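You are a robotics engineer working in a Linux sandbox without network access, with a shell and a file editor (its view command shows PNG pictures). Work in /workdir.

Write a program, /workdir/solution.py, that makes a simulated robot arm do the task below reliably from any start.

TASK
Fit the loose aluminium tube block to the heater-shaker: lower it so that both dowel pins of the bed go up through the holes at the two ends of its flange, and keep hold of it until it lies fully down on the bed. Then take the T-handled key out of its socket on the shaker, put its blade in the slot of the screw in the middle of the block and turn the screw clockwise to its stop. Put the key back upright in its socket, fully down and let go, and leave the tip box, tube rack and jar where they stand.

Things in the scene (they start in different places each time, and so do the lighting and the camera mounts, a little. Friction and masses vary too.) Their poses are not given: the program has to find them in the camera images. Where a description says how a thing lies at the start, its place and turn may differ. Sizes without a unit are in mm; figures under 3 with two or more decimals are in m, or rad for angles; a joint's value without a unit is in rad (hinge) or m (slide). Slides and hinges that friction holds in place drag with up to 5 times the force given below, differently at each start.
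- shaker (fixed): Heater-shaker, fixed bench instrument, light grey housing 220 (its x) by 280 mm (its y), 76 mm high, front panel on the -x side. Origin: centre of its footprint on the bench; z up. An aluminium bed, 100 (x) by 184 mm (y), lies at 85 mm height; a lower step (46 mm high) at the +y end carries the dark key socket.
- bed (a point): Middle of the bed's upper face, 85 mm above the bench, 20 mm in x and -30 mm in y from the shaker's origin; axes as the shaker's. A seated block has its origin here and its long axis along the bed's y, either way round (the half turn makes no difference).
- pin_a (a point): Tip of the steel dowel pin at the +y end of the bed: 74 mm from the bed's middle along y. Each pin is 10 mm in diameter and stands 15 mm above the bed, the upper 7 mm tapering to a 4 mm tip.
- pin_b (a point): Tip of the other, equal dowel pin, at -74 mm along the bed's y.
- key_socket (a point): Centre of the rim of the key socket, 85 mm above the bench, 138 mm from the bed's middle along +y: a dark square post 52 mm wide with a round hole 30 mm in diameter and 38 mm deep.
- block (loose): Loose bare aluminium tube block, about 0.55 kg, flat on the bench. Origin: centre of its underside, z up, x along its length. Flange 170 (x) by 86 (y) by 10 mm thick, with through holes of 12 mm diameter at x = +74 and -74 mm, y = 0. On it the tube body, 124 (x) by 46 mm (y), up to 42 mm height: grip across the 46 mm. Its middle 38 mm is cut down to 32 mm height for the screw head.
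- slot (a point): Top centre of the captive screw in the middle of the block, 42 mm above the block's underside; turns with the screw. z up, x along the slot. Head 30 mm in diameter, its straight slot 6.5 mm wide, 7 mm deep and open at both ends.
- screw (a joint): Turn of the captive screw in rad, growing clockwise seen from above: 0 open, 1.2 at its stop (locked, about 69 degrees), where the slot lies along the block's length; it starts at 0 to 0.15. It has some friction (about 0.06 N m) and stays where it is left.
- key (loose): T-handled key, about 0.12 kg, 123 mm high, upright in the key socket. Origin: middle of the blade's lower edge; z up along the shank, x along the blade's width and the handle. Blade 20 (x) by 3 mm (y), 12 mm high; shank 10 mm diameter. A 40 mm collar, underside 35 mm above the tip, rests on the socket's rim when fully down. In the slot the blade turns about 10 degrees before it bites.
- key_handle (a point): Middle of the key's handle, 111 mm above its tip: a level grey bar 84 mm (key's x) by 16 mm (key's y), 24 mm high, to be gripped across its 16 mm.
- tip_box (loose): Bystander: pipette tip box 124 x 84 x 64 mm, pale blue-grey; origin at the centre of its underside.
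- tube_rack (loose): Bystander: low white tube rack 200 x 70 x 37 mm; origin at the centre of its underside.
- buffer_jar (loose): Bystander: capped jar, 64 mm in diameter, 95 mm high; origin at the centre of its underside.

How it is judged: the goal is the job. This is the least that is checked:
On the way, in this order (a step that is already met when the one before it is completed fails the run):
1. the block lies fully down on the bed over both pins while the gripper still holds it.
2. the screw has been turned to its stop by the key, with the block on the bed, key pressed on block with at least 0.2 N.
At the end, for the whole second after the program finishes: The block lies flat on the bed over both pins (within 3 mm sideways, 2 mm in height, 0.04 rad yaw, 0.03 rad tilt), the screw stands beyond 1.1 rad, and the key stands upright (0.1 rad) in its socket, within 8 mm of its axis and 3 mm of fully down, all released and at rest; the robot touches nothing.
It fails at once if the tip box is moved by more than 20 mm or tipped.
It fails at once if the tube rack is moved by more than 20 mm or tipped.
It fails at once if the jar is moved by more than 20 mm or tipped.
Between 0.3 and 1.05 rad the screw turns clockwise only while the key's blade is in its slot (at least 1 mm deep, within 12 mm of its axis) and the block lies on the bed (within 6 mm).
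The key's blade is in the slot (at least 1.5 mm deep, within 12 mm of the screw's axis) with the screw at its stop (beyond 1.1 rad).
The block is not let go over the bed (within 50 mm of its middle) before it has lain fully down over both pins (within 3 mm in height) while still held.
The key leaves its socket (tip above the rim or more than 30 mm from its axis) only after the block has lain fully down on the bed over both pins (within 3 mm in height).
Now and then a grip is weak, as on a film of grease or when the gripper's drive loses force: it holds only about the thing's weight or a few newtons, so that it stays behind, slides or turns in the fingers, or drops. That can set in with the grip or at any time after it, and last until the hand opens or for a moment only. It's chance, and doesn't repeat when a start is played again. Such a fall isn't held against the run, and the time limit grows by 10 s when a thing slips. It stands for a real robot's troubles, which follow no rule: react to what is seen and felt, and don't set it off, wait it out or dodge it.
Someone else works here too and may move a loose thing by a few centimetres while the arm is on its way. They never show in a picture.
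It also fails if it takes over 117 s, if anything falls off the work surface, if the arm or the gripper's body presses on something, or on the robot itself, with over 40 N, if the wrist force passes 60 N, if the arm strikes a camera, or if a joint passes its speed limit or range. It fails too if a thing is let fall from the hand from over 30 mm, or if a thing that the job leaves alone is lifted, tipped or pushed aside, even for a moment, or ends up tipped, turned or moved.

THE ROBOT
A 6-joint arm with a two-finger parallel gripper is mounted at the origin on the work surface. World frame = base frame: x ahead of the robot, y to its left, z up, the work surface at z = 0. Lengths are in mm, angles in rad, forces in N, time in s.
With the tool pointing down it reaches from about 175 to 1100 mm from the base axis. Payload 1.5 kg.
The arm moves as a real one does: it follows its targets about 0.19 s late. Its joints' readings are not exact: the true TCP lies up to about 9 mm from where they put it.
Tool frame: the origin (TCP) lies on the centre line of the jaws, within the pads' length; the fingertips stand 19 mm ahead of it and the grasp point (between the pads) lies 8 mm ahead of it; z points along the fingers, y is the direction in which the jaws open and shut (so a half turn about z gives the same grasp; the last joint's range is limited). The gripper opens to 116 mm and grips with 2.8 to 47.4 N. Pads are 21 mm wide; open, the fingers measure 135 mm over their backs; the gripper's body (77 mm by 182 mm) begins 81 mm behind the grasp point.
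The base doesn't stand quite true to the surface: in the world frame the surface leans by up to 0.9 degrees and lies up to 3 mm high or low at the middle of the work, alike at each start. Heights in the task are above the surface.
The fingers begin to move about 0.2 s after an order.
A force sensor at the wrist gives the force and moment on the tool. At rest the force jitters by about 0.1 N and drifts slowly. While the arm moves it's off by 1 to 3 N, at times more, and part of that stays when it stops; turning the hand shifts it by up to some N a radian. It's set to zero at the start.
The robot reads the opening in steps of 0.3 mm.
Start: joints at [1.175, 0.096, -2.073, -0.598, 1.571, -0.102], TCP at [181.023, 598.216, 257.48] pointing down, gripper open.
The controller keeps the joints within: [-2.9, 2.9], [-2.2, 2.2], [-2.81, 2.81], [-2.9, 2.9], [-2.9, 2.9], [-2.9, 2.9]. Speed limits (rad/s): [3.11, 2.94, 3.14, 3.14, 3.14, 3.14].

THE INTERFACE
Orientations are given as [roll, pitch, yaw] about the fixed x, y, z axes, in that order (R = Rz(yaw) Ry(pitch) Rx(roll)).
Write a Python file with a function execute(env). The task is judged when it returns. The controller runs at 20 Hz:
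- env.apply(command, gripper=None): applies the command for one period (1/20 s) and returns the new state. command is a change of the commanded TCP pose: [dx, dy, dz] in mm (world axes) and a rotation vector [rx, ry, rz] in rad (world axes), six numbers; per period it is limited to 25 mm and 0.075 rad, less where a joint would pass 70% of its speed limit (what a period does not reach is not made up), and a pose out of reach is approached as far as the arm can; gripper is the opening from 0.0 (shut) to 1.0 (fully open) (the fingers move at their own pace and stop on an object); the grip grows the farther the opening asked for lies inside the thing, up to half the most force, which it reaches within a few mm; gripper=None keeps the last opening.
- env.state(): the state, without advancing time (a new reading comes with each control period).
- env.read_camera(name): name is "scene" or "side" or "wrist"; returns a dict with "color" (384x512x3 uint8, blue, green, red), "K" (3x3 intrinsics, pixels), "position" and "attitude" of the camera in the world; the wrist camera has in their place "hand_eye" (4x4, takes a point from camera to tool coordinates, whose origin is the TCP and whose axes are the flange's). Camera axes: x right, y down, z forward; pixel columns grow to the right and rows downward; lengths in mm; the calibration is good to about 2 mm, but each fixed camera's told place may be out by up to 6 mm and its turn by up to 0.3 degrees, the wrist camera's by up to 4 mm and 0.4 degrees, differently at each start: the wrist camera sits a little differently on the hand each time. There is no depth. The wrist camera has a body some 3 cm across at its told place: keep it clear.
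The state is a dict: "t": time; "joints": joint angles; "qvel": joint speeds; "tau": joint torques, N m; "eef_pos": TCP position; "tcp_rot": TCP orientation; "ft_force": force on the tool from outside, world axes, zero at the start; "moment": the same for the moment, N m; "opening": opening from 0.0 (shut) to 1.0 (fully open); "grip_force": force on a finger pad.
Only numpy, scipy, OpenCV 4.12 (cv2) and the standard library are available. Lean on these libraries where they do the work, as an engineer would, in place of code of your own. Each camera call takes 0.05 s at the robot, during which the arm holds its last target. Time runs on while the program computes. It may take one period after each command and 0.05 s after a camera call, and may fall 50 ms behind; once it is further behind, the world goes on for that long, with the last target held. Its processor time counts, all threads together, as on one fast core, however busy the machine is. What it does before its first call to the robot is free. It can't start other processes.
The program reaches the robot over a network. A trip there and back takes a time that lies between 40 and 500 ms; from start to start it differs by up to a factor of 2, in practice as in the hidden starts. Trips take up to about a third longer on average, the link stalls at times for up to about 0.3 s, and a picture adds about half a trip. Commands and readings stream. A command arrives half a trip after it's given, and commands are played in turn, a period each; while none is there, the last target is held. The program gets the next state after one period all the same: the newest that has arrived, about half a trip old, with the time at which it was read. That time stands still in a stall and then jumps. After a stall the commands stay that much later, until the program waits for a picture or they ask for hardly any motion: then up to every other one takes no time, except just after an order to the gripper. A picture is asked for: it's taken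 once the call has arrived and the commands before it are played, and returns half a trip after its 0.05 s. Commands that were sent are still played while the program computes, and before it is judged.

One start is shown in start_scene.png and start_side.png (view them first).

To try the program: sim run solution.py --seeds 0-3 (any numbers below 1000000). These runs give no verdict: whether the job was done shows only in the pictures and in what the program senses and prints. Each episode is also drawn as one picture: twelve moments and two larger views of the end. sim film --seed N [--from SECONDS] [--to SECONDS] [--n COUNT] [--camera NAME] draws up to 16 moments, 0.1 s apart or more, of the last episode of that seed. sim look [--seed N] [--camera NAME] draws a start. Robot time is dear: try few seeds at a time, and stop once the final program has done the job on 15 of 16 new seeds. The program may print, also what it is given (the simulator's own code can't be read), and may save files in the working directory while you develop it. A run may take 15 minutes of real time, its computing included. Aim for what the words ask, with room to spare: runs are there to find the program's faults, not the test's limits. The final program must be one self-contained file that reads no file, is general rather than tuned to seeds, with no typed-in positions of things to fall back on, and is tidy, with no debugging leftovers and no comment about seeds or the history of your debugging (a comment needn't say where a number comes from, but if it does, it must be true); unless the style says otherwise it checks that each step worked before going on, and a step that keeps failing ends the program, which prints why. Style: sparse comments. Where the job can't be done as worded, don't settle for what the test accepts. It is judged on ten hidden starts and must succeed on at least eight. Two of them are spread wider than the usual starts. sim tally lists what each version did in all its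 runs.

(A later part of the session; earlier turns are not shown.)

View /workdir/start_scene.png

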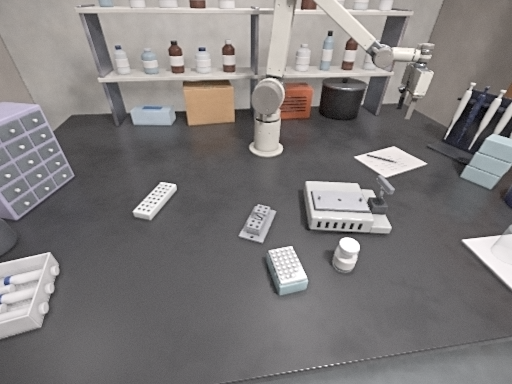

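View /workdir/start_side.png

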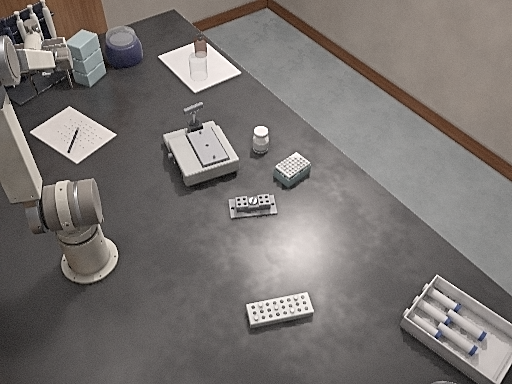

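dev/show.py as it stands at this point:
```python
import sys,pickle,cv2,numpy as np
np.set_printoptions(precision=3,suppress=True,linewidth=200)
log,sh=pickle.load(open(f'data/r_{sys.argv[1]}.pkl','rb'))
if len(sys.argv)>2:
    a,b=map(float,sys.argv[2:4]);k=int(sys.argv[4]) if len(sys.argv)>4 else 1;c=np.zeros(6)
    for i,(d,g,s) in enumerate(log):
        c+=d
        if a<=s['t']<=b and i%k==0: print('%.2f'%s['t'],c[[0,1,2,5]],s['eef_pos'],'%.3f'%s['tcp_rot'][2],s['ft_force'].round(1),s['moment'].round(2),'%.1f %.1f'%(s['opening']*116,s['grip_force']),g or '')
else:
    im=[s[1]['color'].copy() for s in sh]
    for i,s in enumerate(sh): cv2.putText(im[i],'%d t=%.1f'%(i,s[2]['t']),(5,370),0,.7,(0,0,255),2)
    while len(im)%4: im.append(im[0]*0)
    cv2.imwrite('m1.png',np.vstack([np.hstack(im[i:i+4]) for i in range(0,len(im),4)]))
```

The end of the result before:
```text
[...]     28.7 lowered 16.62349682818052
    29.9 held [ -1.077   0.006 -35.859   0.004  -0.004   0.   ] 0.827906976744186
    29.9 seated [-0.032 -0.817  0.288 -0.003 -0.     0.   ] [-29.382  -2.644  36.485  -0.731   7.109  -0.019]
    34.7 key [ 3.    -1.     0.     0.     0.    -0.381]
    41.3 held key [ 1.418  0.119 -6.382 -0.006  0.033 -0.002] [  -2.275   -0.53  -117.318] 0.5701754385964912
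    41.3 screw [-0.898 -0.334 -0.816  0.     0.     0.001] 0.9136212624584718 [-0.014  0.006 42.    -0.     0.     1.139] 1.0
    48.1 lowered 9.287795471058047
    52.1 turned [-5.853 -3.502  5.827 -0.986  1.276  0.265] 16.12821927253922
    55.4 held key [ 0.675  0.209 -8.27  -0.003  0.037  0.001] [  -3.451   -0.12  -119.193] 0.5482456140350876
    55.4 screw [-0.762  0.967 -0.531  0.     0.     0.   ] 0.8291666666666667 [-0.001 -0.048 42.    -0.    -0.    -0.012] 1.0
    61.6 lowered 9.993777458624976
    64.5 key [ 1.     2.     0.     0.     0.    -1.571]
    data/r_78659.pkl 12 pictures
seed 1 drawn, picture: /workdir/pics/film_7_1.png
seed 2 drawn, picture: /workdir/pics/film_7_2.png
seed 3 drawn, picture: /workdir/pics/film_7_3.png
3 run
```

View /workdir/pics/film_7_3.png

```bash
cd /workdir; python3 dev/show.py 78659; python3 dev/show.py 78659 26.5 31 2 | cut -c1-170;  python3 dev/show.py 78659 43 54 3 | cut -c1-170
```

View /workdir/m1.png

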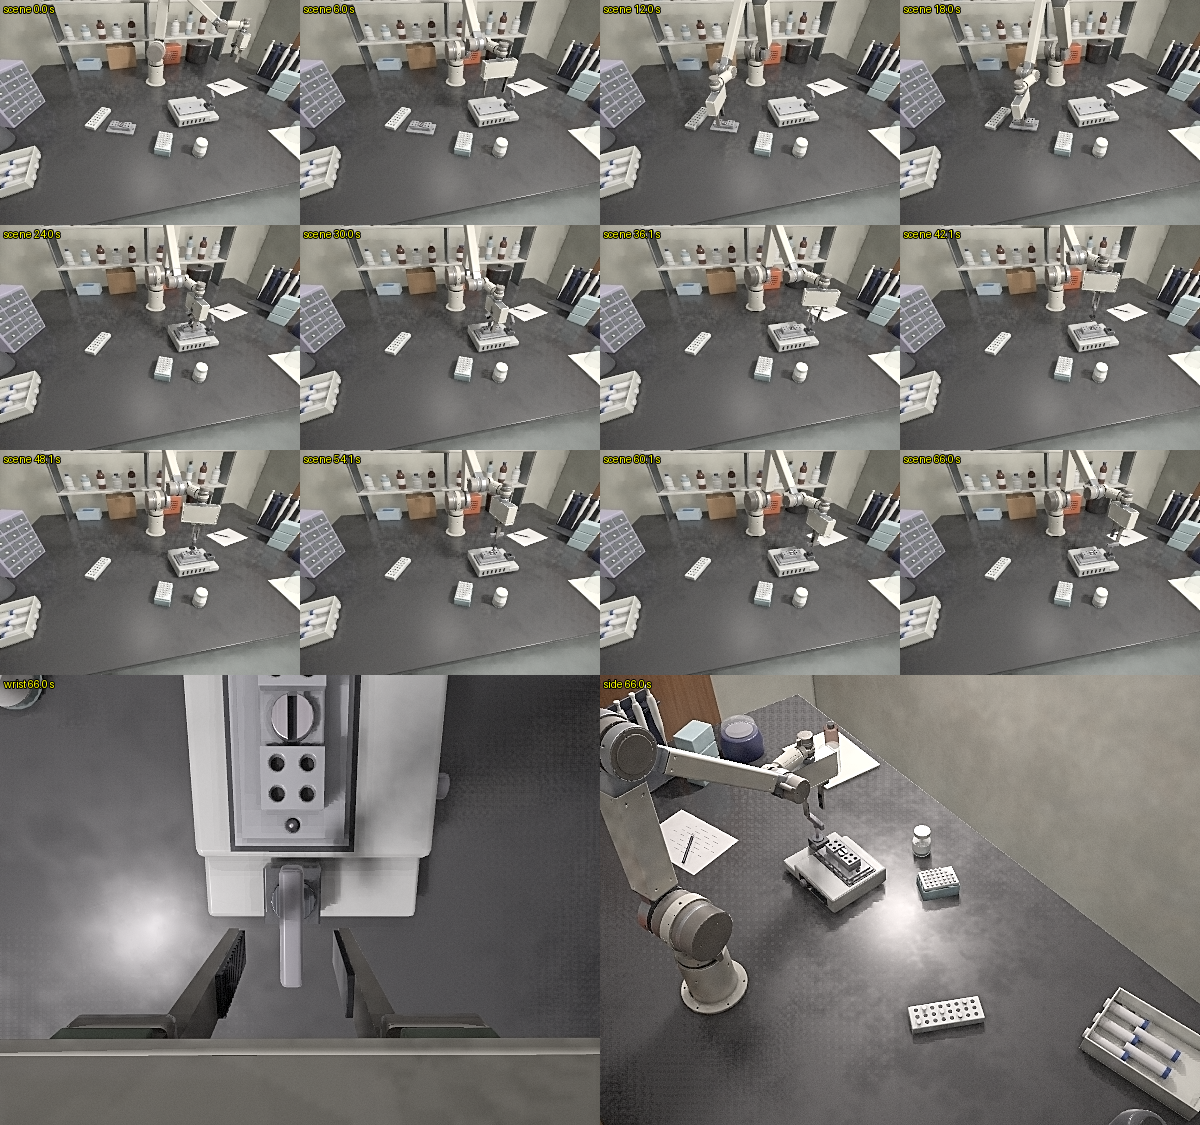

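```text
26.56 [ 350.879 -477.297 -132.845    0.355] [532.272 120.958 127.22 ] 1.631 [-0.4  0.4 -6.2] [ 0.01 -0.02  0.01] 45.8 23.7 
26.70 [ 350.872 -477.297 -133.419    0.355] [531.578 120.971 126.526] 1.631 [-0.6  0.4 -6.4] [ 0.04  0.01 -0.  ] 45.8 23.7 
26.80 [ 350.867 -477.298 -133.801    0.355] [531.706 120.971 126.33 ] 1.631 [-0.3  0.2 -6.4] [0.02 0.   0.  ] 45.8 23.7 
26.90 [ 350.864 -477.298 -134.06     0.355] [531.76  120.995 125.979] 1.631 [-0.5  0.1 -6.4] [ 0.02  0.   -0.01] 45.8 23.7 
27.00 [ 350.859 -477.298 -134.464    0.355] [531.892 120.995 125.571] 1.631 [-0.2  0.1 -6.4] [ 0.02 -0.    0.01] 45.8 23.7 
27.09 [ 350.855 -477.299 -134.858    0.355] [531.948 121.011 125.179] 1.631 [-0.4  0.2 -6.4] [0.03 0.01 0.  ] 45.8 23.7 
27.20 [ 350.85  -477.299 -135.228    0.355] [532.076 121.014 124.836] 1.632 [-0.6 -0.  -6.6] [0.04 0.01 0.  ] 45.8 23.7 
27.30 [ 350.846 -477.299 -135.58     0.355] [532.211 121.041 124.428] 1.632 [-0.7  0.1 -6.6] [ 0.01 -0.    0.  ] 45.8 23.7 
27.39 [ 350.841 -477.3   -135.994    0.355] [532.16  121.041 123.97 ] 1.632 [-0.5  0.3 -6.4] [ 0.03 -0.01  0.01] 45.8 23.7 
27.49 [ 350.833 -477.3   -136.662    0.355] [531.61  120.969 123.194] 1.632 [-0.8  0.2 -6.7] [ 0.01  0.02 -0.01] 45.8 23.7 
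27.60 [ 350.826 -477.301 -137.288    0.355] [531.571 120.955 122.797] 1.632 [-0.6  0.1 -6.8] [ 0.03  0.02 -0.  ] 45.8 23.7 
27.70 [ 350.823 -477.301 -137.575    0.355] [531.666 120.971 122.496] 1.632 [-0.6 -0.2 -6.6] [0.02 0.01 0.01] 45.8 23.7 
27.79 [ 350.819 -477.302 -137.862    0.355] [531.727 120.999 122.21 ] 1.632 [-0.7 -0.1 -6.6] [ 0.01  0.   -0.  ] 45.8 23.7 
27.90 [ 350.816 -477.302 -138.181    0.355] [531.825 120.989 121.872] 1.632 [-0.6 -0.1 -6.7] [ 0.02 -0.    0.01] 45.8 23.7 
28.00 [ 350.811 -477.302 -138.55     0.355] [531.931 121.007 121.555] 1.632 [-0.6 -0.3 -6.6] [0.02 0.01 0.01] 45.8 23.7 
28.09 [ 350.808 -477.303 -138.852    0.355] [532.036 121.03  121.183] 1.632 [-0.8 -0.2 -6.5] [0.02 0.02 0.01] 45.8 23.7 
28.18 [ 350.802 -477.303 -139.299    0.355] [532.134 121.032 120.742] 1.632 [-0.4 -0.1 -6.6] [0.02 0.   0.01] 45.8 23.7 
28.28 [ 350.797 -477.303 -139.718    0.355] [532.202 121.036 120.341] 1.632 [-0.5 -0.1 -6.4] [0.01 0.01 0.02] 45.8 23.7 
28.39 [ 350.792 -477.304 -140.202    0.355] [531.739 120.993 119.682] 1.632 [-0.5  0.  -6.3] [0.02 0.02 0.01] 45.8 23.7 
28.48 [ 350.784 -477.305 -140.876    0.355] [531.495 120.968 119.252] 1.632 [-0.5  0.3 -6.5] [ 0.01  0.01 -0.  ] 45.8 23.7 
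28.57 [ 350.781 -477.305 -141.138    0.355] [531.576 120.983 118.993] 1.632 [-0.3  0.4 -6.3] [ 0.02  0.05 -0.  ] 45.8 23.7 
28.68 [ 350.778 -477.305 -141.392    0.355] [531.642 120.982 118.845] 1.632 [-8.8 -0.4  5.1] [-0.18  1.93 -0.03] 45.8 23.7 
28.76 [ 350.8   -477.303 -139.501    0.355] [531.739 120.99  118.828] 1.632 [-6.3  0.3  2.7] [-0.07  1.55 -0.02] 45.8 23.7 
28.86 [ 350.8   -477.303 -139.501    0.355] [531.906 121.005 118.811] 1.632 [-13.6  -1.   13. ] [-0.33  3.22 -0.01] 45.8 23.7 
29.00 [ 350.8   -477.303 -139.501    0.355] [532.137 121.007 118.76 ] 1.632 [-20.8  -1.5  23.8] [-0.45  5.01 -0.03] 45.8 23.7 
29.06 [ 350.8   -477.303 -139.501    0.355] [532.269 121.033 118.762] 1.632 [-24.3  -2.   28.9] [-0.57  5.83 -0.  ] 45.8 23.7 
29.16 [ 350.8   -477.303 -139.501    0.355] [532.43  121.041 118.747] 1.632 [-27.9  -2.4  34.2] [-0.68  6.75 -0.01] 45.8 23.7 
29.97 [ 350.8   -477.303 -139.501    0.355] [532.493 121.047 118.726] 1.632 [-29.3  -2.7  36.5] [-0.73  7.12 -0.02] 45.8 23.7 0.646551724137931
30.12 [ 350.8   -477.303 -139.501    0.355] [532.478 121.048 118.729] 1.632 [-29.3  -2.7  36.5] [-0.73  7.11 -0.02] 45.8 23.7 
30.18 [ 350.8   -477.303 -139.501    0.355] [532.504 121.052 118.741] 1.632 [-29.3  -2.7  36.5] [-0.73  7.12 -0.03] 45.8 23.7 
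30.26 [ 350.8   -477.303 -139.501    0.355] [532.507 121.053 118.747] 1.632 [-29.4  -2.7  36.5] [-0.72  7.11 -0.02] 45.8 23.7 
30.41 [ 350.8   -477.303 -139.501    0.355] [532.507 121.043 118.739] 1.632 [-29.5  -2.7  36.3] [-0.74  7.09 -0.02] 45.8 23.7 
30.52 [ 350.8   -477.303 -139.501    0.355] [532.507 121.044 118.735] 1.632 [-29.4  -2.7  36.4] [-0.74  7.12 -0.01] 45.8 23.7 
30.62 [ 350.8   -477.303 -139.501    0.355] [532.594 121.059 118.654] 1.632 [-0.9  0.8 -0.2] [ 0.09  0.06 -0.  ] 46.4 0.1 
30.72 [ 350.8   -477.303 -139.501    0.355] [532.631 121.002 118.681] 1.632 [-0.3  0.5  0.3] [ 0.03 -0.01 -0.  ] 55.7 0.0 
30.77 [ 350.883 -477.397 -133.96     0.355] [532.614 121.002 118.639] 1.632 [-0.5  0.3  0.1] [0.02 0.01 0.01] 62.0 0.0 
30.87 [ 351.078 -477.616 -121.033    0.355] [532.612 120.982 118.645] 1.632 [-0.5  0.4 -0.2] [0.01 0.02 0.01] 72.7 0.0 
31.00 [ 351.383 -477.96  -100.718    0.355] [532.614 120.989 118.638] 1.632 [-0.4  0.4 -0.2] [ 0.   -0.    0.01] 75.0 0.0 
43.14 [ 353.198 -479.585  -12.601   -1.647] [534.508 118.769 245.653] -0.369 [ 0.1 -2.7 -1.6] [-0.06 -0.01 -0.02] 15.8 23.5 
43.27 [ 353.198 -479.585  -12.601   -1.647] [534.629 118.758 245.659] -0.369 [-0.  -2.7 -1.3] [-0.05 -0.01 -0.02] 15.8 23.5 
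43.39 [ 353.198 -479.585  -12.601   -1.647] [534.64  118.761 245.563] -0.369 [-0.3 -2.8 -1.5] [-0.04 -0.01 -0.02] 15.8 23.5 
43.52 [ 353.198 -479.585  -12.601   -1.647] [534.66  118.787 245.482] -0.369 [-0.1 -2.7 -1.5] [-0.05 -0.01 -0.03] 15.8 23.5 
43.73 [ 353.198 -479.585  -12.601   -1.647] [534.651 118.77  245.404] -0.369 [-0.2 -2.7 -1.4] [-0.05  0.   -0.02] 15.8 23.5 
43.85 [ 353.198 -479.585  -12.601   -1.647] [534.644 118.786 245.379] -0.369 [-0.2 -2.7 -1.4] [-0.06 -0.01 -0.01] 15.8 23.5 
44.03 [ 353.198 -479.585  -12.601   -1.647] [534.658 118.724 245.398] -0.369 [-0.3 -2.8 -1.5] [-0.06 -0.01 -0.02] 15.8 23.5 
44.17 [ 353.198 -479.585  -12.601   -1.647] [534.739 118.301 245.38 ] -0.370 [-0.2 -2.6 -1.6] [-0.05 -0.01 -0.02] 15.8 23.5 
44.33 [ 353.198 -479.585  -12.601   -1.647] [534.753 118.245 245.358] -0.370 [-0.2 -2.6 -1.5] [-0.05 -0.01  0.  ] 15.8 23.5 
44.48 [ 353.198 -479.585  -12.601   -1.647] [534.767 118.243 245.396] -0.370 [-0.2 -2.7 -1.5] [-0.05 -0.   -0.03] 15.8 23.5 
44.64 [ 353.198 -479.585  -12.601   -1.647] [534.76  118.238 245.388] -0.370 [-0.3 -2.5 -1.6] [-0.06 -0.01 -0.01] 15.8 23.5 
44.78 [ 353.198 -479.585  -12.601   -1.647] [534.763 118.229 245.378] -0.370 [-0.2 -2.5 -1.6] [-0.04 -0.01 -0.02] 15.8 23.5 
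44.88 [ 353.198 -479.585  -12.601   -1.647] [534.756 118.228 245.364] -0.370 [-0.2 -2.6 -1.5] [-0.05 -0.02 -0.03] 15.8 23.5 
45.09 [ 353.184 -479.577  -13.801   -1.647] [534.765 118.229 245.378] -0.370 [-0.2 -2.7 -1.6] [-0.05 -0.01 -0.  ] 15.8 23.5 
45.24 [ 353.171 -479.569  -14.862   -1.647] [534.766 118.23  245.388] -0.370 [-0.3 -2.6 -1.5] [-0.06 -0.   -0.03] 15.8 23.5 
45.33 [ 353.171 -479.569  -14.872   -1.647] [534.76  118.253 245.379] -0.370 [-0.3 -2.6 -1.5] [-0.04  0.   -0.01] 15.8 23.5 
45.52 [ 353.171 -479.569  -14.872   -1.647] [534.772 118.233 245.385] -0.370 [-0.6 -2.6 -1.6] [-0.05  0.02 -0.02] 15.8 23.5 
45.68 [ 353.169 -479.567  -15.083   -1.647] [535.292 118.285 244.927] -0.370 [-0.2 -2.8 -1.6] [-0.05 -0.01 -0.02] 15.8 23.5 
45.77 [ 353.165 -479.565  -15.432   -1.647] [535.364 118.292 244.533] -0.370 [ 0.1 -2.8 -1.4] [-0.03 -0.01 -0.02] 15.8 23.5 
45.98 [ 353.152 -479.557  -16.494   -1.647] [534.336 118.202 242.679] -0.370 [ 0.1 -2.7 -1.7] [-0.06 -0.01 -0.02] 15.8 23.5 
46.08 [ 353.139 -479.549  -17.597   -1.647] [534.361 118.175 242.675] -0.370 [-0.1 -2.8 -1.6] [-0.05 -0.   -0.01] 15.8 23.5 
46.27 [ 353.139 -479.549  -17.597   -1.647] [534.479 118.205 242.762] -0.370 [-0.1 -2.9 -1.6] [-0.04 -0.02 -0.02] 15.8 23.5 
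46.41 [ 353.139 -479.549  -17.597   -1.647] [534.591 118.219 242.378] -0.370 [ 0.2 -2.7 -1.5] [-0.04 -0.01 -0.02] 15.8 23.5 
46.52 [ 353.13  -479.544  -18.317   -1.647] [534.165 118.173 241.056] -0.370 [-0.2 -3.  -1.9] [-0.05 -0.   -0.02] 15.8 23.5 
46.74 [ 353.116 -479.535  -19.517   -1.647] [534.13  118.182 239.797] -0.370 [ 0.1 -2.8 -1.3] [-0.06 -0.02 -0.02] 15.8 23.5 
46.89 [ 353.105 -479.528  -20.431   -1.647] [534.233 118.182 239.844] -0.370 [ 0.3 -3.  -1.4] [-0.06 -0.02 -0.01] 15.8 23.5 
46.98 [ 353.105 -479.528  -20.431   -1.647] [534.288 118.28  239.895] -0.370 [ 0.1 -2.8 -1.5] [-0.05 -0.01 -0.02] 15.8 23.5 
47.12 [ 353.105 -479.528  -20.431   -1.647] [534.595 118.303 239.827] -0.370 [ 0.1 -2.9 -1.6] [-0.06 -0.01 -0.02] 15.8 23.5 
47.23 [ 353.099 -479.525  -20.904   -1.647] [534.294 118.265 238.568] -0.370 [-0.1 -2.7 -1.5] [-0.04 -0.   -0.02] 15.8 23.5 
47.42 [ 353.085 -479.516  -22.104   -1.647] [534.021 118.231 237.049] -0.370 [-0.2 -2.8 -1.6] [-0.05 -0.02 -0.02] 15.8 23.5 
47.58 [ 353.071 -479.507  -23.271   -1.647] [534.15  118.262 236.978] -0.370 [-0.3 -2.8 -1.7] [-0.06 -0.01 -0.03] 15.8 23.5 
47.77 [ 353.071 -479.507  -23.271   -1.647] [534.194 118.262 237.002] -0.370 [-0.1 -2.8 -1.6] [-0.06 -0.01 -0.  ] 15.8 23.5 
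47.93 [ 353.071 -479.507  -23.271   -1.647] [534.483 118.287 237.053] -0.370 [ 0.1 -2.5 -1.6] [-0.04  0.   -0.  ] 15.8 23.5 
48.09 [ 353.065 -479.503  -23.83    -1.647] [534.307 118.267 235.55 ] -0.370 [-0.7 -2.8  1.6] [-0.06  0.03 -0.02] 15.8 23.6 
48.23 [ 353.077 -479.511  -22.788   -1.673] [534.887 118.703 235.464] -0.370 [-0.8 -3.8  4.6] [-0.36  0.28 -0.02] 15.8 23.6 
48.34 [ 353.077 -479.511  -22.788   -1.74 ] [534.991 118.837 235.445] -0.369 [-1.  -3.5  5.3] [-0.37  0.31 -0.01] 15.8 23.6 
48.54 [ 353.077 -479.511  -22.788   -1.846] [535.092 118.884 235.436] -0.369 [-1.2 -3.5  5.6] [-0.43  0.37 -0.02] 15.8 23.6 
48.68 [ 353.077 -479.511  -22.788   -1.966] [535.153 118.894 235.451] -0.373 [-1.4 -3.5  5.9] [-0.34  0.34 -0.02] 15.8 23.6 
48.80 [ 353.077 -479.511  -22.788   -2.086] [535.157 118.929 235.443] -0.396 [-0.7 -2.7  5.9] [-0.15  0.22 -0.  ] 15.8 23.6 
48.98 [ 353.077 -479.511  -22.788   -2.206] [535.171 118.918 235.466] -0.472 [-0.1 -3.5  5.3] [-0.09  0.05 -0.01] 15.8 23.6 
49.13 [ 353.077 -479.511  -22.788   -2.326] [535.158 118.878 235.444] -0.571 [-0.7 -4.8  5.6] [-0.43  0.12  0.04] 15.8 23.6 
49.24 [ 353.077 -479.511  -22.788   -2.446] [535.155 118.857 235.452] -0.650 [-0.7 -5.2  6.5] [-0.61  0.14  0.06] 15.8 23.6 
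49.39 [ 353.077 -479.511  -22.788   -2.566] [535.15  118.84  235.428] -0.767 [-0.9 -4.8  6.7] [-0.77  0.2   0.09] 15.8 23.6 
49.48 [ 353.077 -479.511  -22.788   -2.685] [535.158 118.812 235.438] -0.840 [-1.5 -5.2  6.2] [-0.86  0.28  0.08] 15.8 23.6 
49.74 [ 353.077 -479.511  -22.788   -2.792] [535.175 118.786 235.457] -1.046 [-2.6 -7.1  6.7] [-1.08  0.5   0.08] 15.8 23.6 
49.86 [ 353.077 -479.511  -22.788   -2.859] [535.164 118.717 235.438] -1.123 [-3.4 -7.   6.6] [-1.07  0.58  0.08] 15.8 23.6 
49.94 [ 353.077 -479.511  -22.788   -2.885] [535.151 118.718 235.425] -1.171 [-2.8 -6.5  6.7] [-1.1   0.65  0.09] 15.8 23.6 
50.15 [ 353.077 -479.511  -22.788   -2.9  ] [535.146 118.702 235.413] -1.322 [-4.  -7.2  7.2] [-1.18  0.86  0.09] 16.1 23.7 
50.27 [ 353.077 -479.511  -22.788   -2.922] [535.14  118.712 235.42 ] -1.417 [-5.3 -7.1  7.4] [-1.2   0.99  0.08] 16.1 23.7 
50.48 [ 353.077 -479.511  -22.788   -2.944] [535.116 118.708 235.409] -1.541 [-5.8 -6.9  8.3] [-1.19  1.17  0.08] 16.1 23.6 
50.63 [ 353.077 -479.511  -22.788   -2.967] [535.105 118.721 235.399] -1.587 [-5.5 -6.6  7.9] [-1.19  1.24  0.08] 16.1 23.6 
50.75 [ 353.077 -479.511  -22.788   -2.989] [535.119 118.714 235.393] -1.606 [-6.1 -6.6  8.2] [-1.18  1.26  0.09] 16.1 23.6 
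50.94 [ 353.077 -479.511  -22.788   -3.011] [535.113 118.708 235.399] -1.634 [-6.2 -6.5  8.3] [-1.16  1.3   0.09] 16.1 23.6 
51.08 [ 353.077 -479.511  -22.788   -3.033] [535.111 118.723 235.399] -1.654 [-6.2 -6.6  8.6] [-1.17  1.34  0.08] 16.1 23.6 
51.23 [ 353.077 -479.511  -22.788   -3.051] [535.106 118.724 235.397] -1.676 [-6.3 -6.5  8. ] [-1.16  1.34  0.07] 16.1 23.6 
51.38 [ 353.077 -479.511  -22.788   -3.055] [535.096 118.73  235.373] -1.698 [-6.5 -6.4  8. ] [-1.15  1.4   0.09] 16.1 23.6 
51.52 [ 353.077 -479.511  -22.788   -3.055] [535.114 118.725 235.399] -1.718 [-6.7 -6.4  8.1] [-1.14  1.43  0.07] 16.1 23.6 
51.67 [ 353.077 -479.511  -22.788   -3.055] [535.099 118.737 235.398] -1.741 [-6.9 -6.7  7.9] [-1.13  1.46  0.16] 16.1 23.6 
51.84 [ 353.077 -479.511  -22.788   -3.055] [535.1   118.709 235.389] -1.763 [-6.7 -6.2  8.4] [-1.16  1.48  0.23] 16.1 23.6 
51.93 [ 353.077 -479.511  -22.788   -3.055] [535.109 118.714 235.396] -1.770 [-6.8 -6.7  8.4] [-1.19  1.49  0.25] 16.1 23.6 
52.14 [ 353.077 -479.511  -22.788   -3.042] [535.103 118.716 235.383] -1.775 [-6.9 -6.5  8.3] [-1.18  1.5   0.26] 16.1 23.7 
52.25 [ 353.077 -479.511  -22.788   -2.991] [535.101 118.704 235.381] -1.775 [-6.9 -6.4  8.3] [-1.2   1.5   0.26] 16.1 23.7 
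52.42 [ 353.077 -479.511  -22.788   -2.905] [535.092 118.737 235.381] -1.775 [-7.  -6.4  8.3] [-1.18  1.51  0.25] 16.1 23.7 
52.59 [ 353.077 -479.511  -22.788   -2.828] [535.095 118.735 235.383] -1.775 [-7.  -6.4  8.4] [-1.18  1.51  0.26] 16.1 23.7 
52.72 [ 353.077 -479.511  -22.788   -2.79 ] [535.112 118.718 235.395] -1.764 [-6.5 -6.4  8.6] [-1.14  1.48  0.19] 16.1 23.6 
52.89 [ 353.077 -479.511  -22.788   -2.785] [535.089 118.765 235.379] -1.709 [-6.1 -5.5  8. ] [-0.81  1.3   0.04] 16.1 23.7 
53.02 [ 353.092 -479.52   -21.51    -2.785] [535.131 118.852 235.43 ] -1.641 [-4.4 -3.8  6.4] [-0.36  0.79 -0.01] 15.8 23.6 
53.17 [ 353.153 -479.558  -16.399   -2.785] [535.173 118.881 235.449] -1.570 [-2.9 -3.   5.9] [-0.06  0.16 -0.01] 15.8 23.6 
53.31 [ 353.165 -478.334   -8.723   -2.785] [535.185 118.885 235.471] -1.531 [-1.7 -2.5  5.6] [-0.    0.03 -0.01] 15.8 23.6 
53.47 [ 352.922 -473.263   -2.294   -2.785] [535.179 118.876 235.451] -1.514 [-2.  -2.7  5.4] [ 0.01  0.02 -0.03] 15.8 23.6 
53.60 [ 352.393 -464.325    0.334   -2.785] [535.17  118.866 235.456] -1.511 [-1.8 -2.9  5.1] [ 0.   -0.   -0.01] 15.8 23.6 
53.72 [ 351.675 -452.809    0.427   -2.785] [534.487 118.813 235.525] -1.510 [-0.7 -3.1  3.6] [ 0.03 -0.35 -0.02] 15.8 23.5 
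53.94 [ 350.984 -441.72     0.516   -2.785] [531.265 120.416 243.852] -1.507 [-1.5 -3.2 -1.4] [-0.07  0.02 -0.  ] 15.8 23.7
```

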